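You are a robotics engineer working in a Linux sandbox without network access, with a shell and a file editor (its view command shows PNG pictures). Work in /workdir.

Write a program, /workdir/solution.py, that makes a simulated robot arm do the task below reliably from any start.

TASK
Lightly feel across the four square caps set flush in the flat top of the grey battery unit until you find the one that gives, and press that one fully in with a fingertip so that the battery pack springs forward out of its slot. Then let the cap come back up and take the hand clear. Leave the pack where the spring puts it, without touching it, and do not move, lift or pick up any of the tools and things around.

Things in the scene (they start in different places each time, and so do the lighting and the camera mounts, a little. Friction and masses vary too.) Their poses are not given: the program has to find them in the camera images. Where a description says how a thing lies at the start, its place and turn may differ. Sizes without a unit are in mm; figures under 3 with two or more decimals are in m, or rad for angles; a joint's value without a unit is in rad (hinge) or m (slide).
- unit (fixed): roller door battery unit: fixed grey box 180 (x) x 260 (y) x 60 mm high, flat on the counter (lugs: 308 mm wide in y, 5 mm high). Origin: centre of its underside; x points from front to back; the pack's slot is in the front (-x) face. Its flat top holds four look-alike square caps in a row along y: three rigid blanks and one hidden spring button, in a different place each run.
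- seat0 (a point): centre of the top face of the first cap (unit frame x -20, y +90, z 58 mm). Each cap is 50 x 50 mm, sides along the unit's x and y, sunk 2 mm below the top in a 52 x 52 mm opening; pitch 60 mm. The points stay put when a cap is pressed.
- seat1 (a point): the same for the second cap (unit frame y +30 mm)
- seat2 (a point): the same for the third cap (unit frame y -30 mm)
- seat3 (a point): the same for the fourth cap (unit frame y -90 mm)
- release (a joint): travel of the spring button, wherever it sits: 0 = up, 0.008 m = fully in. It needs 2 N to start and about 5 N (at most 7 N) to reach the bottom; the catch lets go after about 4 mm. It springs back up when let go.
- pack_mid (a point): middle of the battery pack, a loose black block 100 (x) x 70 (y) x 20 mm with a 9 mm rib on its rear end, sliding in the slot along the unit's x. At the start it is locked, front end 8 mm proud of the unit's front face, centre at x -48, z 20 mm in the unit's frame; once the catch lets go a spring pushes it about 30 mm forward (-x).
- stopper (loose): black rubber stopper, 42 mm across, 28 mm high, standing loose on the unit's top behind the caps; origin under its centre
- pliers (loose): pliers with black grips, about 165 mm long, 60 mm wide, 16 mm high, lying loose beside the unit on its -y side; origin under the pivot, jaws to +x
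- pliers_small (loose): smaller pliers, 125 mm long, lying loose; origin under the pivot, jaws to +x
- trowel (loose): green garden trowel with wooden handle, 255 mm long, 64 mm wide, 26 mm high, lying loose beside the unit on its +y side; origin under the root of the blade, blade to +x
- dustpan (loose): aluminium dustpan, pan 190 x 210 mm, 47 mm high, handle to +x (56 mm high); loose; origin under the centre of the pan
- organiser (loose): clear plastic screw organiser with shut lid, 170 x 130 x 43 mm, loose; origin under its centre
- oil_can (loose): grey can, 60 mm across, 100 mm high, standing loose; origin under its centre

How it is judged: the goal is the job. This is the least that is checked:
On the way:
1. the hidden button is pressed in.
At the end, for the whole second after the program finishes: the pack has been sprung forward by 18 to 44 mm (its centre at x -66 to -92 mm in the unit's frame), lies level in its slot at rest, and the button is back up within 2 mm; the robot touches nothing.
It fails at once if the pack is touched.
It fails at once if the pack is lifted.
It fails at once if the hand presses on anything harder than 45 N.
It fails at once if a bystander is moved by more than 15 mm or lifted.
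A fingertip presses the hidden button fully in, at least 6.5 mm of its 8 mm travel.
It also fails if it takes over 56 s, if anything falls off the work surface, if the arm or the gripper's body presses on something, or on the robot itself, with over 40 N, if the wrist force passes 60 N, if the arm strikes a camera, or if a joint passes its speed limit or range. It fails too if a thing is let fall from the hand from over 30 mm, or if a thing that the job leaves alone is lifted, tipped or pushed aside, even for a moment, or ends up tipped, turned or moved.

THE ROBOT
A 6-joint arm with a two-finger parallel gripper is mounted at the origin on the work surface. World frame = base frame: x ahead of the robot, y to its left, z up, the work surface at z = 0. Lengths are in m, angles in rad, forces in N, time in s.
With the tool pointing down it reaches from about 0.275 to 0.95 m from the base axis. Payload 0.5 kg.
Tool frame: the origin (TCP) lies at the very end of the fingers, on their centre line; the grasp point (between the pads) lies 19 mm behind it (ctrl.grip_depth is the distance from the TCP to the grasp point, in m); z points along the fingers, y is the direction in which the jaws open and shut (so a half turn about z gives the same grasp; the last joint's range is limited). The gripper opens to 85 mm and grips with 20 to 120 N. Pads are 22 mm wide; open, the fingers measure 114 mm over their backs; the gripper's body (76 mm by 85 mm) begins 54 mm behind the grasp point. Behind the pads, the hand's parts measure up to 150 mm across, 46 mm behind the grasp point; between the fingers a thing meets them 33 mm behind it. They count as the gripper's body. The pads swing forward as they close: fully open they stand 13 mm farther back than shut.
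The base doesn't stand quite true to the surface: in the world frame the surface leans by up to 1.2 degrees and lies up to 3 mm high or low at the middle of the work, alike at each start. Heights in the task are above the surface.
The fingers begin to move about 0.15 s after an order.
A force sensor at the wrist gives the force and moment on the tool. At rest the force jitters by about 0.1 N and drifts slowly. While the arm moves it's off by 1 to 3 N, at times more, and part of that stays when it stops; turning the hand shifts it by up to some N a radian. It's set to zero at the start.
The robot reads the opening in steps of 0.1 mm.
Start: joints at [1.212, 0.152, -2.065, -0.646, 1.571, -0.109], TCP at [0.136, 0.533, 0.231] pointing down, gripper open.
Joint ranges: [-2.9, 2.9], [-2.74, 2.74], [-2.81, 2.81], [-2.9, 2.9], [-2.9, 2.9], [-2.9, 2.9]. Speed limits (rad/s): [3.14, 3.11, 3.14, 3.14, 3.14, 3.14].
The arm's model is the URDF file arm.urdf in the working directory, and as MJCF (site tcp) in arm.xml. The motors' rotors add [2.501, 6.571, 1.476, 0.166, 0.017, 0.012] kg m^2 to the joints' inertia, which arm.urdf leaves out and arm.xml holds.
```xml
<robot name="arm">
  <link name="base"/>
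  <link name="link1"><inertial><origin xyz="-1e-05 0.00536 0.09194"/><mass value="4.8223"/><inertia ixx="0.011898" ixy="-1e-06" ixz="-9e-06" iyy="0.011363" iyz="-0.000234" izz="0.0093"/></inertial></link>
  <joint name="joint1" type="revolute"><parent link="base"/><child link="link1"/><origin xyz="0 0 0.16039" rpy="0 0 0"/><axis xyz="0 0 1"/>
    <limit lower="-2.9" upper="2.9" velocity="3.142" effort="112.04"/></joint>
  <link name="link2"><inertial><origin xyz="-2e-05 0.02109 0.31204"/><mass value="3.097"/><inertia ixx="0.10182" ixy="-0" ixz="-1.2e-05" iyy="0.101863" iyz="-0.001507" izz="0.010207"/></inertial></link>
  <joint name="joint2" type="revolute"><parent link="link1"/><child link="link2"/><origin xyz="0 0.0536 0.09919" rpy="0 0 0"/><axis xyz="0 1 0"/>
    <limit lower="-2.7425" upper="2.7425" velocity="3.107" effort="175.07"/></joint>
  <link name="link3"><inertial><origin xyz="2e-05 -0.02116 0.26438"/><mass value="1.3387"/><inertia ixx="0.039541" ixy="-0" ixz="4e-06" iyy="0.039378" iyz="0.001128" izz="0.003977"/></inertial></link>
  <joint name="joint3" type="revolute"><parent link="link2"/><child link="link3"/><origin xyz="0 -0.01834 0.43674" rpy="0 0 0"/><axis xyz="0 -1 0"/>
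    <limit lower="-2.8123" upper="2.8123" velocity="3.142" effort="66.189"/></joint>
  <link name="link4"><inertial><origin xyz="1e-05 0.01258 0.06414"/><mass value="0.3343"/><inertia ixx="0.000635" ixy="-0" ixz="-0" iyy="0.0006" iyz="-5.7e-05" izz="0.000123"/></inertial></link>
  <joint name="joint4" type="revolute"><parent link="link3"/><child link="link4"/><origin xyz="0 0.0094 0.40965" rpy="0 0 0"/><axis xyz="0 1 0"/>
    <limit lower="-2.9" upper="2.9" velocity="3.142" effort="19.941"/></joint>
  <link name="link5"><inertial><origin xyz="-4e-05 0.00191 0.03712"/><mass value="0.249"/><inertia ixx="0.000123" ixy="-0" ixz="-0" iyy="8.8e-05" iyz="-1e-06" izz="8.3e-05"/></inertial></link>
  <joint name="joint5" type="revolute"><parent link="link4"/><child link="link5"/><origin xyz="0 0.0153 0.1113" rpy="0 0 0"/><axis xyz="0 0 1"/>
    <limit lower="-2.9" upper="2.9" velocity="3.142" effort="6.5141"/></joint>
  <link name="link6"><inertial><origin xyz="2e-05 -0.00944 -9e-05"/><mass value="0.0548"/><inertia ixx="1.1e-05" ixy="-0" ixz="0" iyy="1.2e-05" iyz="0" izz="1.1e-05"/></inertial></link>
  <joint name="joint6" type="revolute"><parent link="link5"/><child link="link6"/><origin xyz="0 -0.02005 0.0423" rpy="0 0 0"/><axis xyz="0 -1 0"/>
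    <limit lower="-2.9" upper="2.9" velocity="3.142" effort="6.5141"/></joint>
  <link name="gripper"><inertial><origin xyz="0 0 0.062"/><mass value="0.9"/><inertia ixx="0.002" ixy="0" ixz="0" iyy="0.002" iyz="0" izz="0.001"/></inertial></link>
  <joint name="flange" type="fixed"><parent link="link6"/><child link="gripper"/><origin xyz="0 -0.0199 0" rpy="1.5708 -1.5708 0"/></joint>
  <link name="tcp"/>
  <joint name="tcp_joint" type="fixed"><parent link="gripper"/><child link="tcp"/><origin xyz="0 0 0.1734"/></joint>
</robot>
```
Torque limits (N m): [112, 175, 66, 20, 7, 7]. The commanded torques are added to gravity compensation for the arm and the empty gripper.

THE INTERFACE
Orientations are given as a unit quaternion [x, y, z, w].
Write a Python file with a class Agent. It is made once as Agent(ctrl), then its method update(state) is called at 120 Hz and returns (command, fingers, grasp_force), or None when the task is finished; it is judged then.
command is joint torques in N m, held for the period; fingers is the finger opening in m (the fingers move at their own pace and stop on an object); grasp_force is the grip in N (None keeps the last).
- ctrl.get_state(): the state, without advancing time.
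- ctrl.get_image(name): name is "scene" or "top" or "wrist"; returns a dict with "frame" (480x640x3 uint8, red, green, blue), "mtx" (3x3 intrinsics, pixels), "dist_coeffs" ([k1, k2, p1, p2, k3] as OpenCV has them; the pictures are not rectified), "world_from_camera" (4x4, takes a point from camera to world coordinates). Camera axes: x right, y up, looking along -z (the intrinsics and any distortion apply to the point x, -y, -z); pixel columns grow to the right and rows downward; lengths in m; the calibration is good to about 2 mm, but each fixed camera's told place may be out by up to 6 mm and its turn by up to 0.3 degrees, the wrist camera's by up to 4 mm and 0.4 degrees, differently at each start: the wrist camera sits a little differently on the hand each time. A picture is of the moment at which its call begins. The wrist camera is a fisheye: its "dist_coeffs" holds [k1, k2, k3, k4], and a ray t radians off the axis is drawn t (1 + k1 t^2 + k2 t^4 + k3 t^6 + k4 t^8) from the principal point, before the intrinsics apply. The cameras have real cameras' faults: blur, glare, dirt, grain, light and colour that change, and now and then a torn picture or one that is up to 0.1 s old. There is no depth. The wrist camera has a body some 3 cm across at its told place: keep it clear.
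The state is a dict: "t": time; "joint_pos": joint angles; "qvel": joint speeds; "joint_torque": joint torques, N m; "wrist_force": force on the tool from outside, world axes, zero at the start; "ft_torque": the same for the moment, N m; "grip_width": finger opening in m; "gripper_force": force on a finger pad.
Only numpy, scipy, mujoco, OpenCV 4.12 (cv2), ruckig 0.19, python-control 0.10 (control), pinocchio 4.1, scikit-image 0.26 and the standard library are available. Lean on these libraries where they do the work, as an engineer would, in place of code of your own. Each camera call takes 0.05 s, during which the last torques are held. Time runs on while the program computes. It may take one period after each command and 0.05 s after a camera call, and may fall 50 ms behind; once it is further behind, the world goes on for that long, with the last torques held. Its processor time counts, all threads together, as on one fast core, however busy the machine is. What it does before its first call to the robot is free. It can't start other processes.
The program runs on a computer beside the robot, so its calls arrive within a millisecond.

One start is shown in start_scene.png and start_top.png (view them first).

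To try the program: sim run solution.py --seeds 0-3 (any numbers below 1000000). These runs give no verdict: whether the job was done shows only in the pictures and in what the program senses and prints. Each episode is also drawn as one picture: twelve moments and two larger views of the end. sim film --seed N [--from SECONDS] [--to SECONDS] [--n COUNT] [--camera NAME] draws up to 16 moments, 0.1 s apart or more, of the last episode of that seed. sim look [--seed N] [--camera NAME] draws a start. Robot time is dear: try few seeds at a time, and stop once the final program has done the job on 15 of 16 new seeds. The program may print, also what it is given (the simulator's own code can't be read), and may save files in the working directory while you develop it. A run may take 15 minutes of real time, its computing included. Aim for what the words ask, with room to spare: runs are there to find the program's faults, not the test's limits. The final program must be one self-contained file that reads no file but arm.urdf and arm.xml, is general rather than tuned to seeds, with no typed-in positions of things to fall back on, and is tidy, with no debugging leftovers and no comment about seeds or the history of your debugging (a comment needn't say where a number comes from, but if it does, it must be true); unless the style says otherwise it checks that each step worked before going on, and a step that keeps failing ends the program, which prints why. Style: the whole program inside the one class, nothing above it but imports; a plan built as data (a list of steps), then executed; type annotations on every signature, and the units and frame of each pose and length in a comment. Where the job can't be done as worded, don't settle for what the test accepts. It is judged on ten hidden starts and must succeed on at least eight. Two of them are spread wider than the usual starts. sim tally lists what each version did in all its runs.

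View /workdir/start_scene.png

View /workdir/start_top.png

```bash
cd /workdir; ls -la; cat arm.xml; sim --help; sim run --help; sim look --help; sim film --help; nproc
```

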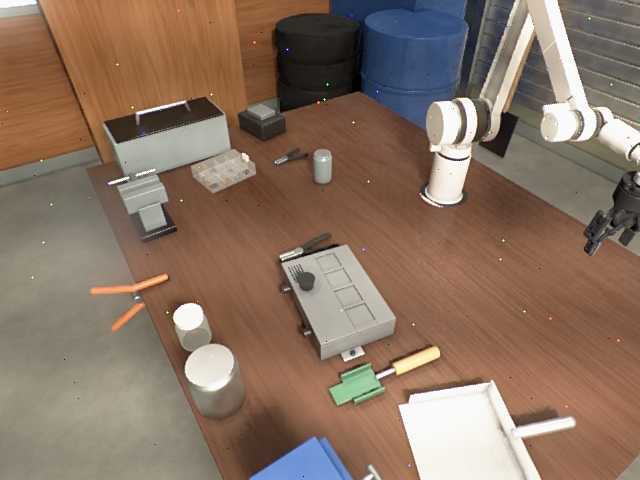

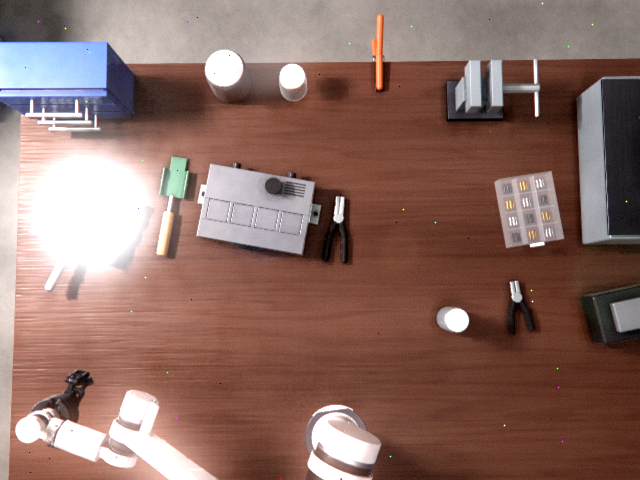

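```text
total 880
drwxr-xr-x  3 agent agent   4096 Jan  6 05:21 .
drwxr-xr-x 23 root  root    4096 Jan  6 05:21 ..
-rw-r--r--  1 agent agent   3036 Jan  1  1970 arm.urdf
-rw-r--r--  1 agent agent   2071 Jan  1  1970 arm.xml
drwxr-xr-x  2 agent agent   4096 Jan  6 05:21 pics
-rw-r--r--  1 agent agent 416407 Jan  1  1970 start_scene.png
-rw-r--r--  1 agent agent 459964 Jan  1  1970 start_top.png
<mujoco model="arm">
  <compiler angle="radian" eulerseq="XYZ"/>
  <worldbody>
    <body name="link1" pos="0 0 0.16039" euler="0 0 0">
      <joint name="joint1" axis="0 0 1" range="-2.9 2.9" armature="2.5"/>
      <inertial pos="-1e-05 0.00536 0.09194" mass="4.8223" fullinertia="0.011898 0.011363 0.0093 -1e-06 -9e-06 -0.000234"/>
      <body name="link2" pos="0 0.0536 0.09919" euler="0 0 0">
        <joint name="joint2" axis="0 1 0" range="-2.7425 2.7425" armature="6.57"/>
        <inertial pos="-2e-05 0.02109 0.31204" mass="3.097" fullinertia="0.10182 0.101863 0.010207 -0 -1.2e-05 -0.001507"/>
        <body name="link3" pos="0 -0.01834 0.43674" euler="0 0 0">
          <joint name="joint3" axis="0 -1 0" range="-2.8123 2.8123" armature="1.48"/>
          <inertial pos="2e-05 -0.02116 0.26438" mass="1.3387" fullinertia="0.039541 0.039378 0.003977 -0 4e-06 0.001128"/>
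          <body name="link4" pos="0 0.0094 0.40965" euler="0 0 0">
            <joint name="joint4" axis="0 1 0" range="-2.9 2.9" armature="0.166"/>
            <inertial pos="1e-05 0.01258 0.06414" mass="0.3343" fullinertia="0.000635 0.0006 0.000123 -0 -0 -5.7e-05"/>
            <body name="link5" pos="0 0.0153 0.1113" euler="0 0 0">
              <joint name="joint5" axis="0 0 1" range="-2.9 2.9" armature="0.0169"/>
              <inertial pos="-4e-05 0.00191 0.03712" mass="0.249" fullinertia="0.000123 8.8e-05 8.3e-05 -0 -0 -1e-06"/>
              <body name="link6" pos="0 -0.02005 0.0423" euler="0 0 0">
                <joint name="joint6" axis="0 -1 0" range="-2.9 2.9" armature="0.0121"/>
                <inertial pos="2e-05 -0.00944 -9e-05" mass="0.0548" fullinertia="1.1e-05 1.2e-05 1.1e-05 -0 0 0"/>
                <body name="gripper" pos="0 -0.0199 0" euler="1.5708 -1.5708 0">
                  <inertial pos="0 0 0.062" mass="0.9" diaginertia="0.002 0.002 0.001"/>
                  <site name="tcp" pos="0 0 0.1734"/>
                </body>
              </body>
            </body>
          </body>
        </body>
      </body>
    </body>
  </worldbody>
</mujoco>usage: sim [-h] {run,look,film,tally} ...

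positional arguments:
  {run,look,film,tally}

options:
  -h, --help            show this help message and exit
usage: sim run [-h] [--seeds SEEDS] [--film] program

positional arguments:
  program

options:
  -h, --help     show this help message and exit
  --seeds SEEDS
  --film
usage: sim look [-h] [--seed SEED] [--camera CAMERA]

options:
  -h, --help       show this help message and exit
  --seed SEED
  --camera CAMERA
usage: sim film [-h] [--seed SEED] [--from START] [--to STOP] [--n N]
                [--camera CAMERA]

options:
  -h, --help       show this help message and exit
  --seed SEED
  --from START
  --to STOP
  --n N
  --camera CAMERA
4
```

```bash
cd /workdir; for s in 1 2 3 4 5 6; do sim look --seed $s --camera top; done; sim look --seed 1 --camera wrist; sim look --seed 1; ls pics; sim tally
```

```text
picture: /workdir/pics/look_1.png
picture: /workdir/pics/look_2.png
picture: /workdir/pics/look_3.png
picture: /workdir/pics/look_4.png
picture: /workdir/pics/look_5.png
picture: /workdir/pics/look_6.png
picture: /workdir/pics/look_7.png
picture: /workdir/pics/look_8.png
look_1.png
look_2.png
look_3.png
look_4.png
look_5.png
look_6.png
look_7.png
look_8.png
no runs yet
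```

```bash
cd /workdir; python -c "
import cv2,numpy as np
I=[cv2.imread(f'pics/look_{i}.png') for i in range(1,9)]
print([i.shape for i in I])
I=[cv2.resize(i,(640,480)) for i in I]
cv2.imwrite('m.png',np.vstack([np.hstack(I[:3]),np.hstack(I[3:6]),np.hstack(I[6:]+[I[0]*0])]))"
```

View /workdir/m.png

```text
[(480, 640, 3), (480, 640, 3), (480, 640, 3), (480, 640, 3), (480, 640, 3), (480, 640, 3), (480, 640, 3), (480, 640, 3)]
```

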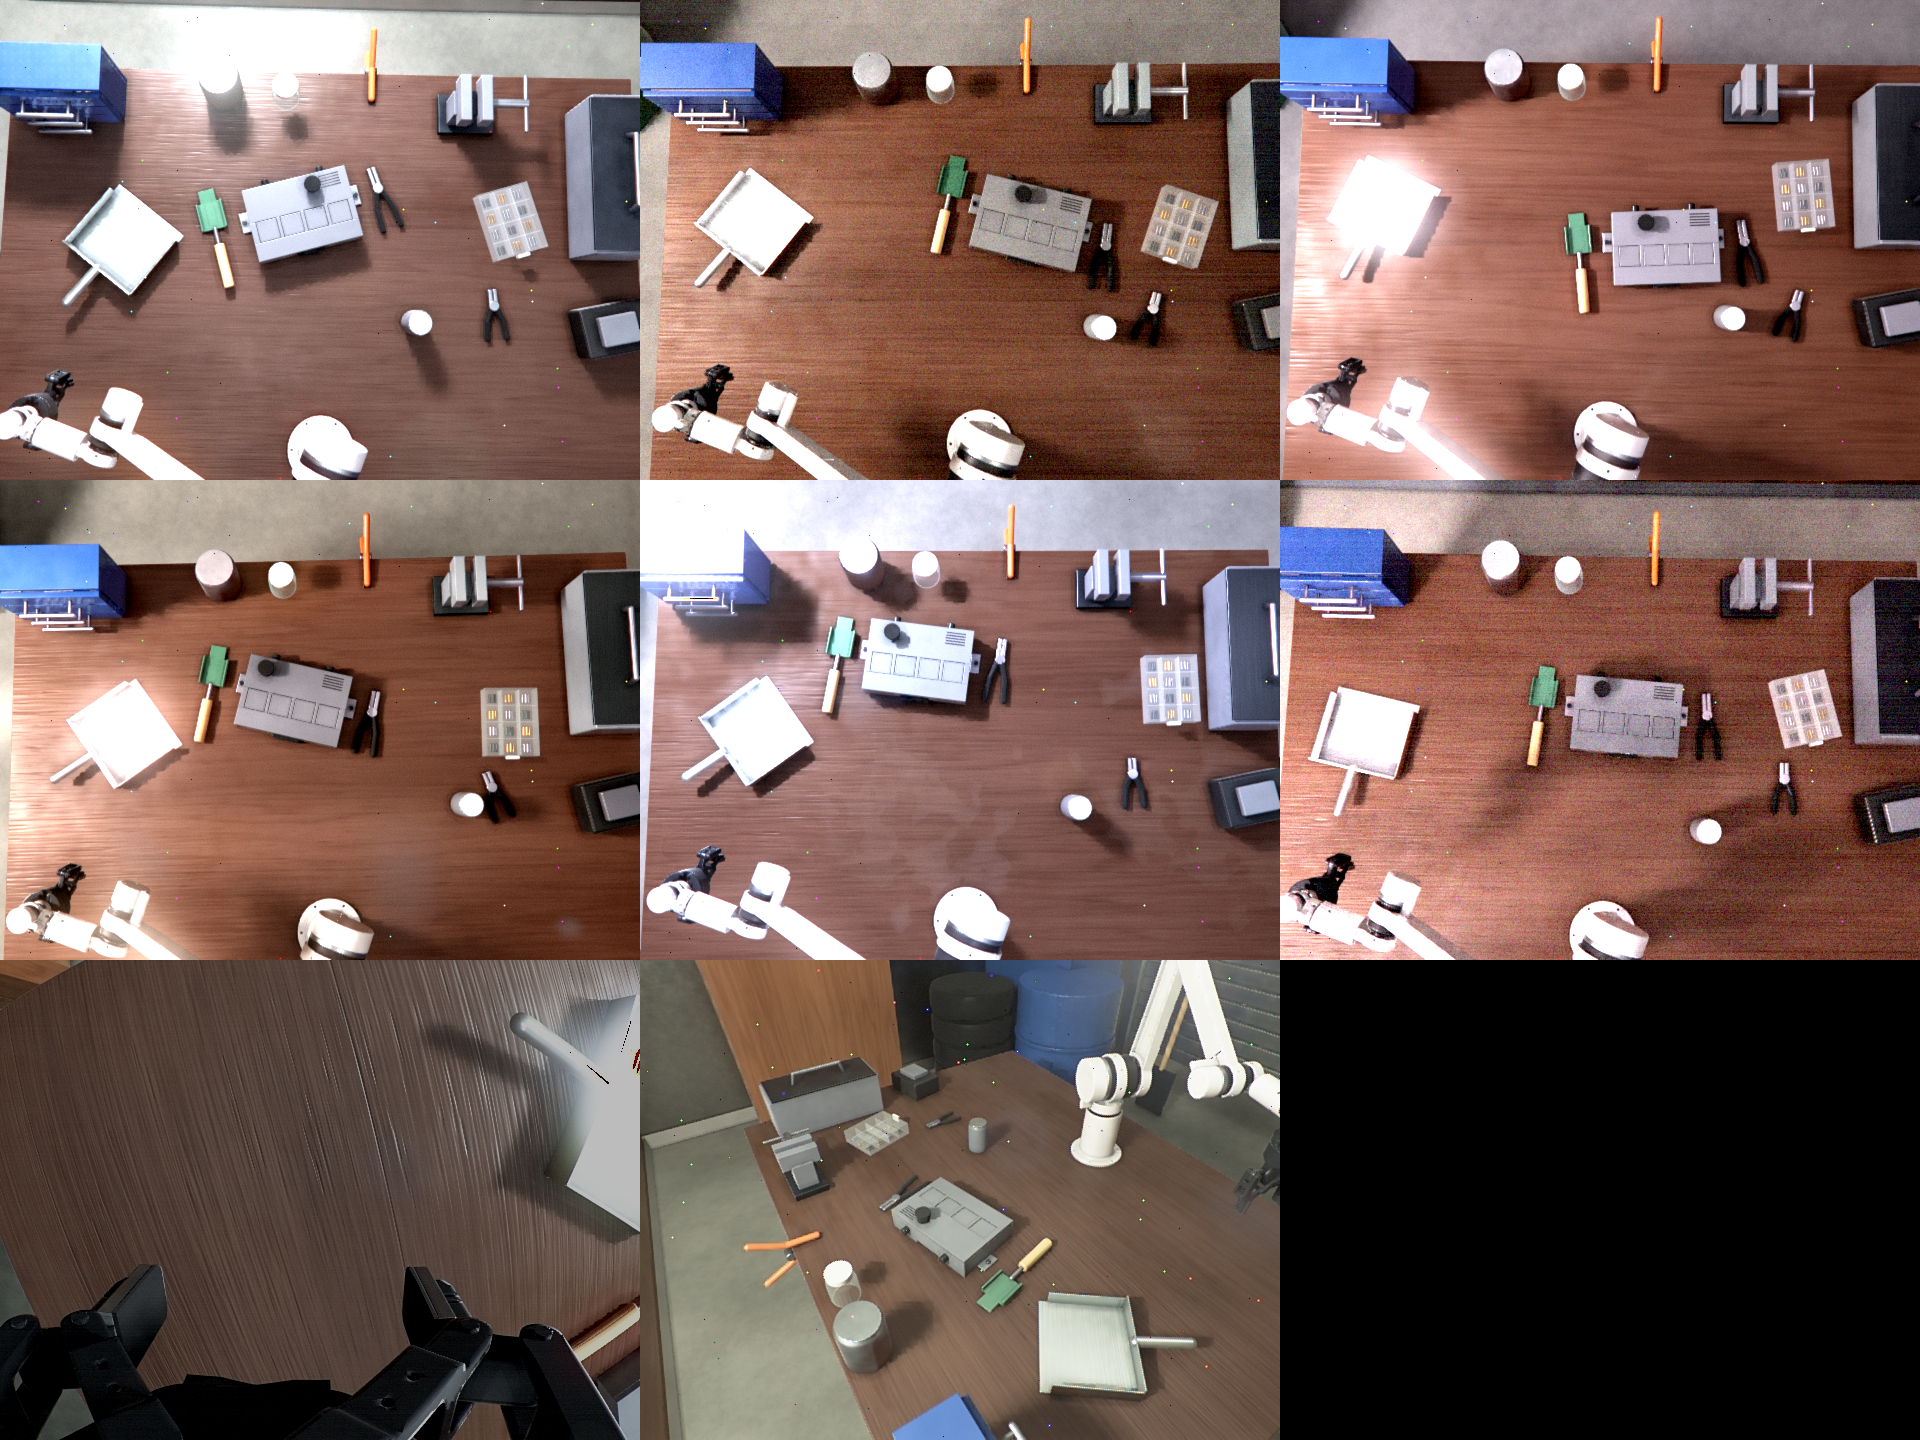

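```bash
cd /workdir; mkdir -p dev data; cat > dev/collect.py <<'E'
import numpy as np, mujoco, pickle, time, os
from scipy.spatial.transform import Rotation as R
class Agent:
    def __init__(s,ctrl):
        s.c=ctrl; s.m=mujoco.MjModel.from_xml_path('arm.xml'); s.d=mujoco.MjData(s.m)
        s.log=[]; s.im=[]; s.g=s.run(); s.I=np.zeros(6); s.q=None
    def fk(s,q):
        s.d.qpos[:]=q; mujoco.mj_kinematics(s.m,s.d); mujoco.mj_comPos(s.m,s.d)
        J=np.zeros((6,6)); mujoco.mj_jacSite(s.m,s.d,J[:3],J[3:],0)
        return s.d.site_xpos[0].copy(), s.d.site_xmat[0].reshape(3,3).copy(), J
    def ik(s,p,Rm,q):
        q=q.copy()
        for i in range(30):
            x,r,J=s.fk(q); e=np.r_[p-x,R.from_matrix(Rm@r.T).as_rotvec()]
            dq=np.linalg.solve(J,e); q+=dq*min(1,.3/abs(dq).max())
            if abs(e).max()<1e-6: break
        return q
    def move(s,q1,T):
        q0=s.q.copy(); t0=s.s['t']
        while s.s['t']-t0<T:
            u=(s.s['t']-t0)/T
            s.q=q0+(q1-q0)*(10*u**3-15*u**4+6*u**5); s.v=(q1-q0)*(30*u**2-60*u**3+30*u**4)/T; s.a=(q1-q0)*(60*u-180*u**2+120*u**3)/T**2
            yield
        s.q=q1; s.v=s.a=np.zeros(6)
    def wait(s,T):
        t0=s.s['t']
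        while s.s['t']-t0<T: yield
    def snap(s,n,k):
        for i in range(k):
            im=s.c.get_image(n); s.im.append((n,dict(im),dict(s.s)))
            yield from s.wait(.1)
    def run(s):
        yield from s.snap('top',3); yield from s.snap('scene',2)
        p,r,_=s.fk(s.q); print(p,r,s.c.grip_depth)
        im=s.c.get_image('wrist'); W=np.array(im['world_from_camera']); print('cam in tool',r.T@(W[:3,3]-p),r.T@W[:3,:3],im['mtx'],im['dist_coeffs'])
        sg=np.sign(r[1,0])
        Rm=np.diag([sg,-sg,-1.])
        q=s.ik(np.array([.48,.03,.22]),Rm,np.array([0,.15,-2.06,-.9,1.57,0])); print(q)
        yield from s.move(q,2.); yield from s.wait(.5); yield from s.snap('wrist',2)
        q=s.ik(np.array([.48,.03,.17]),Rm,q)
        yield from s.move(q,2.); yield from s.wait(.5); yield from s.snap('wrist',2)
    def update(s,st):
        s.s=st
        q=np.array(st['joint_pos']); v=np.array(st['qvel'])
        if s.q is None: s.q=q.copy(); s.v=s.a=np.zeros(6)
        try: next(s.g)
        except StopIteration:
            pickle.dump((s.log,s.im),open(f'data/c{len(os.listdir("data"))}.pkl','wb')); return None
        s.d.qpos[:]=q; s.d.qvel[:]=0; mujoco.mj_forward(s.m,s.d); M=np.zeros((6,6))
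        for i in range(6):
            mujoco.mj_mulM(s.m,s.d,M[i],np.eye(6)[i])
        e=s.q-q; w=22.
        s.I+=e/120
        tau=M@(s.a+w*w*e+1.6*w*(s.v-v)+w*w*3*s.I)
        s.log.append((dict(st),s.q.copy(),s.v.copy(),s.a.copy(),tau))
        return tau,0.,20.
E
sim run dev/collect.py --seeds 1-2; ls data
```

```text
seed 1: ran (7.24 s)
  peaks (forces smoothed over 0.04 s; joint_speed as a share of its limit): {'wrist_N': 0.95, 'joint_speed': 0.38}
  printed:
    [0.13575897 0.53244545 0.23062417] [[ 2.47219850e-01  9.68959186e-01 -6.64680122e-04]
     [ 9.68957643e-01 -2.47220652e-01 -1.74249255e-03]
     [-1.85272681e-03 -2.13268138e-04 -9.99998261e-01]] 0.0187
    cam in tool [ 0.0653424   0.01206471 -0.14181875] [[-5.45675141e-04  9.64884463e-01  2.62674085e-01]
     [ 9.99999570e-01  3.29728231e-04  8.66188453e-04]
     [ 7.49160719e-04  2.62674445e-01 -9.64884229e-01]] [[419.3   0.  319.5]
     [  0.  419.  239.5]
     [  0.    0.    1. ]] [-0.012  0.     0.     0.   ]
    [-0.06257954  0.02151997 -2.24597801 -0.69670188  1.57079266 -0.06258321]
seed 2: ran (7.24 s)
  peaks (forces smoothed over 0.04 s; joint_speed as a share of its limit): {'wrist_N': 0.96, 'joint_speed': 0.38}
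  printed:
    [0.13574869 0.53244983 0.23062753] [[ 2.47208154e-01  9.68962184e-01 -6.44311891e-04]
     [ 9.68960609e-01 -2.47208921e-01 -1.75708410e-03]
     [-1.86182769e-03 -1.89947326e-04 -9.99998249e-01]] 0.0187
    cam in tool [ 0.06534358  0.01208114 -0.14181201] [[-5.57622625e-04  9.64886829e-01  2.62665369e-01]
     [ 9.99999546e-01  3.35147925e-04  8.91790776e-04]
     [ 7.72445421e-04  2.62665747e-01 -9.64886578e-01]] [[419.3   0.  319.5]
     [  0.  419.  239.5]
     [  0.    0.    1. ]] [-0.012  0.     0.     0.   ]
    [-0.06257954  0.02151997 -2.24597801 -0.69670188  1.57079266 -0.06258321]
seed 1 drawn, picture: /workdir/pics/film_2_1.png
seed 2 drawn, picture: /workdir/pics/film_2_2.png
2 run
c0.pkl
c1.pkl
```

```bash
cd /workdir; cat > dev/v.py <<'E'
import pickle,cv2,numpy as np
np.set_printoptions(precision=4,suppress=True,linewidth=160)
rows=[]
for k in (0,1):
    log,im=pickle.load(open(f'data/c{k}.pkl','rb'))
    rows.append(np.hstack([im[i][1]['frame'][...,::-1] for i in (0,5,7)]))
    for i in (0,3): print(im[i][0],*[im[i][1][n] for n in('mtx','dist_coeffs','world_from_camera')],sep='\n')
    if k==0:
      for s,q,v,a,tau in log[::14]: print(round(s['t'],2),1e3*(q-s['joint_pos']),np.round(tau,2),np.round(s['wrist_force'],2),s['grip_width'])
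cv2.imwrite('m.png',np.vstack(rows))
E
python dev/v.py; python -c "import matplotlib"
```

View /workdir/m.png

```text
top
[[606.3   0.  316.5]
 [  0.  606.3 245. ]
 [  0.    0.    1. ]]
[0.0227 0.     0.     0.     0.    ]
[[ 0.0025  0.9938 -0.1114  0.3141]
 [-0.9998  0.0003 -0.0192  0.0296]
 [-0.0191  0.1114  0.9936  1.5166]
 [ 0.      0.      0.      1.    ]]
scene
[[431.4      0.     329.1467]
 [  0.     430.9333 240.1   ]
 [  0.       0.       1.    ]]
[-0.0546  0.0641  0.0003 -0.     -0.0207]
[[-0.8595 -0.3334  0.3874  0.9223]
 [ 0.511  -0.5727  0.6409  0.7653]
 [ 0.0082  0.7489  0.6626  0.8215]
 [ 0.      0.      0.      1.    ]]
0.0 [0. 0. 0. 0. 0. 0.] [ 0.06  0.23 -0.09  0.   -0.    0.  ] [0. 0. 0.] 0.085344
0.27 [ 0.0197  0.0277  0.0253  0.008  -0.0007  0.0115] [ 0.02  0.27  0.1   0.    0.   -0.  ] [ 0.14 -0.06  0.16] 0.077728
0.48 [ 0.0368 -0.0049  0.0254  0.0146 -0.0214  0.029 ] [ 0.11  0.27 -0.08  0.01  0.    0.  ] [ 0.09 -0.04 -0.12] 0.04648
0.65 [-2.3397 -0.3238 -0.4929 -0.1544 -0.0548  0.1598] [-9.68 -4.25 -1.27 -0.03 -0.16  0.01] [-0.93  0.36  0.06] 0.020272
0.77 [-3.1179 -1.92   -2.7474 -0.8002 -0.0673  0.7401] [-10.9  -11.89  -4.53  -0.04  -0.18   0.01] [-0.69 -0.24 -0.31] 0.002128
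0.88 [-2.4988 -2.0653 -3.2716 -2.3434 -0.078   2.1824] [-12.14 -10.78  -4.15  -0.32  -0.2    0.03] [0.18 0.04 0.84] 0.0
1.0 [-2.0927 -1.3674 -2.5167 -4.8696 -0.0184  4.4189] [-13.15 -10.9   -3.98  -0.74  -0.22   0.06] [-0.81  1.14  1.07] 0.0
1.12 [-1.8394 -0.8597 -2.0211 -7.3238 -0.0789  7.6302] [-12.89 -10.77  -4.27  -0.99  -0.21   0.09] [0.01 0.64 0.56] 0.0
1.23 [-1.5727 -0.5829 -1.4446 -5.402  -0.0271 11.5884] [-12.27 -10.41  -4.43  -0.87  -0.2    0.14] [-1.03 -0.62  0.26] 0.0
1.35 [-1.4296 -0.4159 -1.0566 -3.353  -0.0424 16.1955] [-11.54 -10.02  -4.34  -0.86  -0.19   0.2 ] [-1.36  0.02 -1.66] 0.0
1.47 [-1.2414 -0.3026 -0.7943 -2.0309 -0.0038 21.1388] [ -9.92 -10.09  -4.39  -0.84  -0.16   0.28] [ 0.89  0.62 -1.49] 0.0
1.58 [-0.8162 -0.2122 -0.5186 -1.2847 -0.0049 26.2135] [-8.31 -9.91 -4.2  -0.85 -0.13  0.36] [ 0.14  1.5  -0.06] 0.0
1.7 [-0.5871 -0.1731 -0.257  -0.7914  0.0191 21.8881] [-6.65 -9.73 -3.81 -0.85 -0.11  0.34] [ 0.75 -1.31 -0.82] 0.0
1.82 [-0.2032 -0.0645 -0.0663 -0.5839  0.0113 13.9239] [-4.81 -8.67 -3.73 -0.86 -0.08  0.33] [ 0.86  0.12 -0.8 ] 0.0
1.93 [ 0.1686  0.103   0.1151 -0.4133  0.0646  8.129 ] [-3.15 -8.43 -3.55 -0.88 -0.05  0.33] [-2.09 -1.4  -0.14] 0.0
2.05 [ 0.5658  0.129   0.2312 -0.336   0.0468  4.4939] [-2.22 -8.16 -3.3  -0.88 -0.04  0.32] [-0.2  -1.79  0.24] 0.0
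2.17 [ 0.8502  0.0718  0.2982 -0.2707  0.0289  2.2492] [-1.38 -8.18 -3.24 -0.89 -0.02  0.32] [-1.15 -0.8   0.22] 0.0
2.28 [ 1.079   0.1468  0.306  -0.1504  0.0335  0.9624] [-1.58 -7.88 -3.19 -0.89 -0.03  0.32] [-0.12 -1.39 -0.02] 0.0
2.4 [ 1.1424  0.0928  0.3435 -0.0825  0.0507  0.2279] [-2.56 -8.6  -3.33 -0.88 -0.04  0.32] [-1.14 -0.75  0.23] 0.0
2.52 [ 1.0562  0.1298  0.2502  0.0071 -0.0079 -0.14  ] [-4.83 -8.35 -3.54 -0.89 -0.08  0.32] [-1.01 -0.46 -0.29] 0.0
2.63 [ 1.0666  0.07    0.2657 -0.0094 -0.0161 -0.2349] [-4.34 -8.71 -3.2  -0.91 -0.07  0.32] [-0.87 -0.39 -0.09] 0.0
2.75 [ 1.0639  0.1107  0.2536 -0.0017 -0.0095 -0.2499] [-4.04 -8.6  -3.28 -0.9  -0.06  0.32] [-0.77 -0.3  -0.17] 0.0
2.87 [ 1.0506  0.1067  0.2516 -0.0295 -0.0195 -0.2663] [-3.38 -8.54 -3.14 -0.92 -0.05  0.31] [-1.18 -0.52  0.  ] 0.0
2.98 [ 1.0488  0.0761  0.2518  0.0416 -0.0099 -0.207 ] [-2.85 -8.47 -3.18 -0.9  -0.05  0.31] [-1.16 -0.54 -0.06] 0.0
3.2 [ 1.0644  0.0798  0.2634 -0.0169  0.0376 -0.2291] [-2.42 -8.82 -2.91 -0.92 -0.04  0.31] [-0.91 -0.37 -0.06] 0.0
3.32 [ 1.0712  0.1871  0.2013 -0.1377  0.0227 -0.2341] [-1.95 -7.01 -3.2  -0.95 -0.03  0.31] [-1.1  -0.39  0.08] 0.0
3.43 [ 1.0573  1.0899 -0.1903 -1.1592 -0.0319 -0.2521] [-1.37  0.53 -3.79 -0.95 -0.02  0.31] [-0.81 -0.41 -0.08] 0.0
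3.55 [ 1.0796  3.3958  0.1028 -1.2786 -0.0287 -0.207 ] [-0.96 12.86 -3.76 -0.91 -0.01  0.31] [-0.81 -0.55  0.27] 0.0
3.67 [ 1.0117  3.5508  0.237  -1.4055 -0.0271 -0.2537] [-0.57 11.2  -3.88 -0.94 -0.01  0.31] [-0.87 -0.82  0.41] 0.0
3.78 [ 1.0637  2.357   0.1186 -1.1016  0.0202 -0.2047] [ 0.29 10.18 -3.81 -0.96  0.01  0.31] [-1.34 -0.11  0.33] 0.0
3.9 [ 1.0899  1.4991  0.1233 -0.7768 -0.0184 -0.2529] [ 0.77 10.54 -3.71 -0.96  0.01  0.31] [-1.03 -0.37  0.33] 0.0
4.02 [ 1.0616  0.9655  0.0258 -0.6329 -0.0119 -0.2536] [ 1.12 10.35 -3.67 -0.97  0.02  0.31] [-0.98 -0.37 -0.4 ] 0.0
4.13 [ 1.0732  0.6084  0.0146 -0.4491  0.0086 -0.2291] [ 1.76  9.69 -3.6  -0.97  0.03  0.31] [-1.17 -0.56  0.15] 0.0
4.25 [ 1.0454  0.4157 -0.006  -0.309  -0.0091 -0.2249] [ 2.34  9.98 -3.6  -0.95  0.04  0.31] [-0.79 -0.41 -0.05] 0.0
4.37 [ 1.0348  0.2918  0.0514 -0.2208 -0.0062 -0.2814] [ 2.67  9.29 -3.51 -0.95  0.04  0.3 ] [-1.18 -0.51  0.01] 0.0
4.48 [ 1.0708  0.1986  0.0694 -0.1083 -0.0212 -0.231 ] [ 3.41  8.92 -3.41 -0.95  0.05  0.3 ] [-1.31 -0.28  0.35] 0.0
4.6 [ 1.0359  0.0912  0.0052  0.014  -0.0298 -0.229 ] [ 3.8   8.32 -3.22 -0.94  0.06  0.3 ] [-0.78 -0.53  0.2 ] 0.0
4.72 [ 1.0641  0.0221  0.0947  0.0747  0.0277 -0.2407] [ 4.3   7.9  -3.28 -0.93  0.06  0.3 ] [-0.58 -0.74  0.31] 0.0
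4.83 [ 1.0587 -0.0102  0.0403  0.2279 -0.0082 -0.2276] [ 4.99  8.03 -3.27 -0.92  0.07  0.3 ] [-0.53 -0.28  0.15] 0.0
4.95 [ 1.0743  0.0085  0.0783  0.2693 -0.0159 -0.2514] [ 5.28  8.65 -3.3  -0.89  0.08  0.3 ] [-1.09 -0.31 -0.15] 0.0
5.07 [ 1.0507  0.0243  0.0828  0.3202 -0.0076 -0.2519] [ 5.75  9.31 -3.29 -0.87  0.09  0.3 ] [-1.21 -0.73 -0.19] 0.0
5.18 [ 0.3867 -0.0176  0.1093  0.3024 -0.0152 -0.2171] [ 4.95  9.14 -3.37 -0.9   0.08  0.3 ] [-0.87 -0.52 -0.17] 0.0
5.3 [ 0.2119 -0.0664  0.1039  0.3133 -0.     -0.2211] [ 5.19  9.31 -3.39 -0.87  0.08  0.3 ] [-0.92 -0.33 -0.03] 0.0
5.42 [ 0.0905 -0.0809  0.1232  0.2931 -0.0013 -0.2685] [ 4.98  9.22 -3.25 -0.88  0.07  0.3 ] [-1.15 -0.45  0.12] 0.0
5.53 [ 0.0338 -0.0654  0.1129  0.2885  0.009  -0.2569] [ 5.07  8.72 -3.35 -0.88  0.08  0.3 ] [-0.96 -0.43  0.26] 0.0
5.65 [ 0.0307 -0.0163  0.0756  0.2914 -0.0164 -0.1931] [ 5.01  9.05 -3.35 -0.86  0.07  0.3 ] [-0.87 -0.4  -0.14] 0.0
5.82 [ 0.0253 -0.0645  0.0974  0.3119  0.0176 -0.2581] [ 5.    8.81 -3.33 -0.85  0.08  0.3 ] [-0.86 -0.46  0.08] 0.0
top
[[606.3   0.  316.5]
 [  0.  606.3 245. ]
 [  0.    0.    1. ]]
[0.0227 0.     0.     0.     0.    ]
[[ 0.0142  0.9931 -0.1165  0.3162]
 [-0.9996  0.0169  0.0227  0.0582]
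 [ 0.0245  0.1161  0.9929  1.5152]
 [ 0.      0.      0.      1.    ]]
scene
[[431.4      0.     329.1467]
 [  0.     430.9333 240.1   ]
 [  0.       0.       1.    ]]
[-0.0546  0.0641  0.0003 -0.     -0.0207]
[[-0.8499 -0.3698  0.3754  0.9339]
 [ 0.5264 -0.5642  0.6361  0.7599]
 [-0.0234  0.7382  0.6742  0.8275]
 [ 0.      0.      0.      1.    ]]
```

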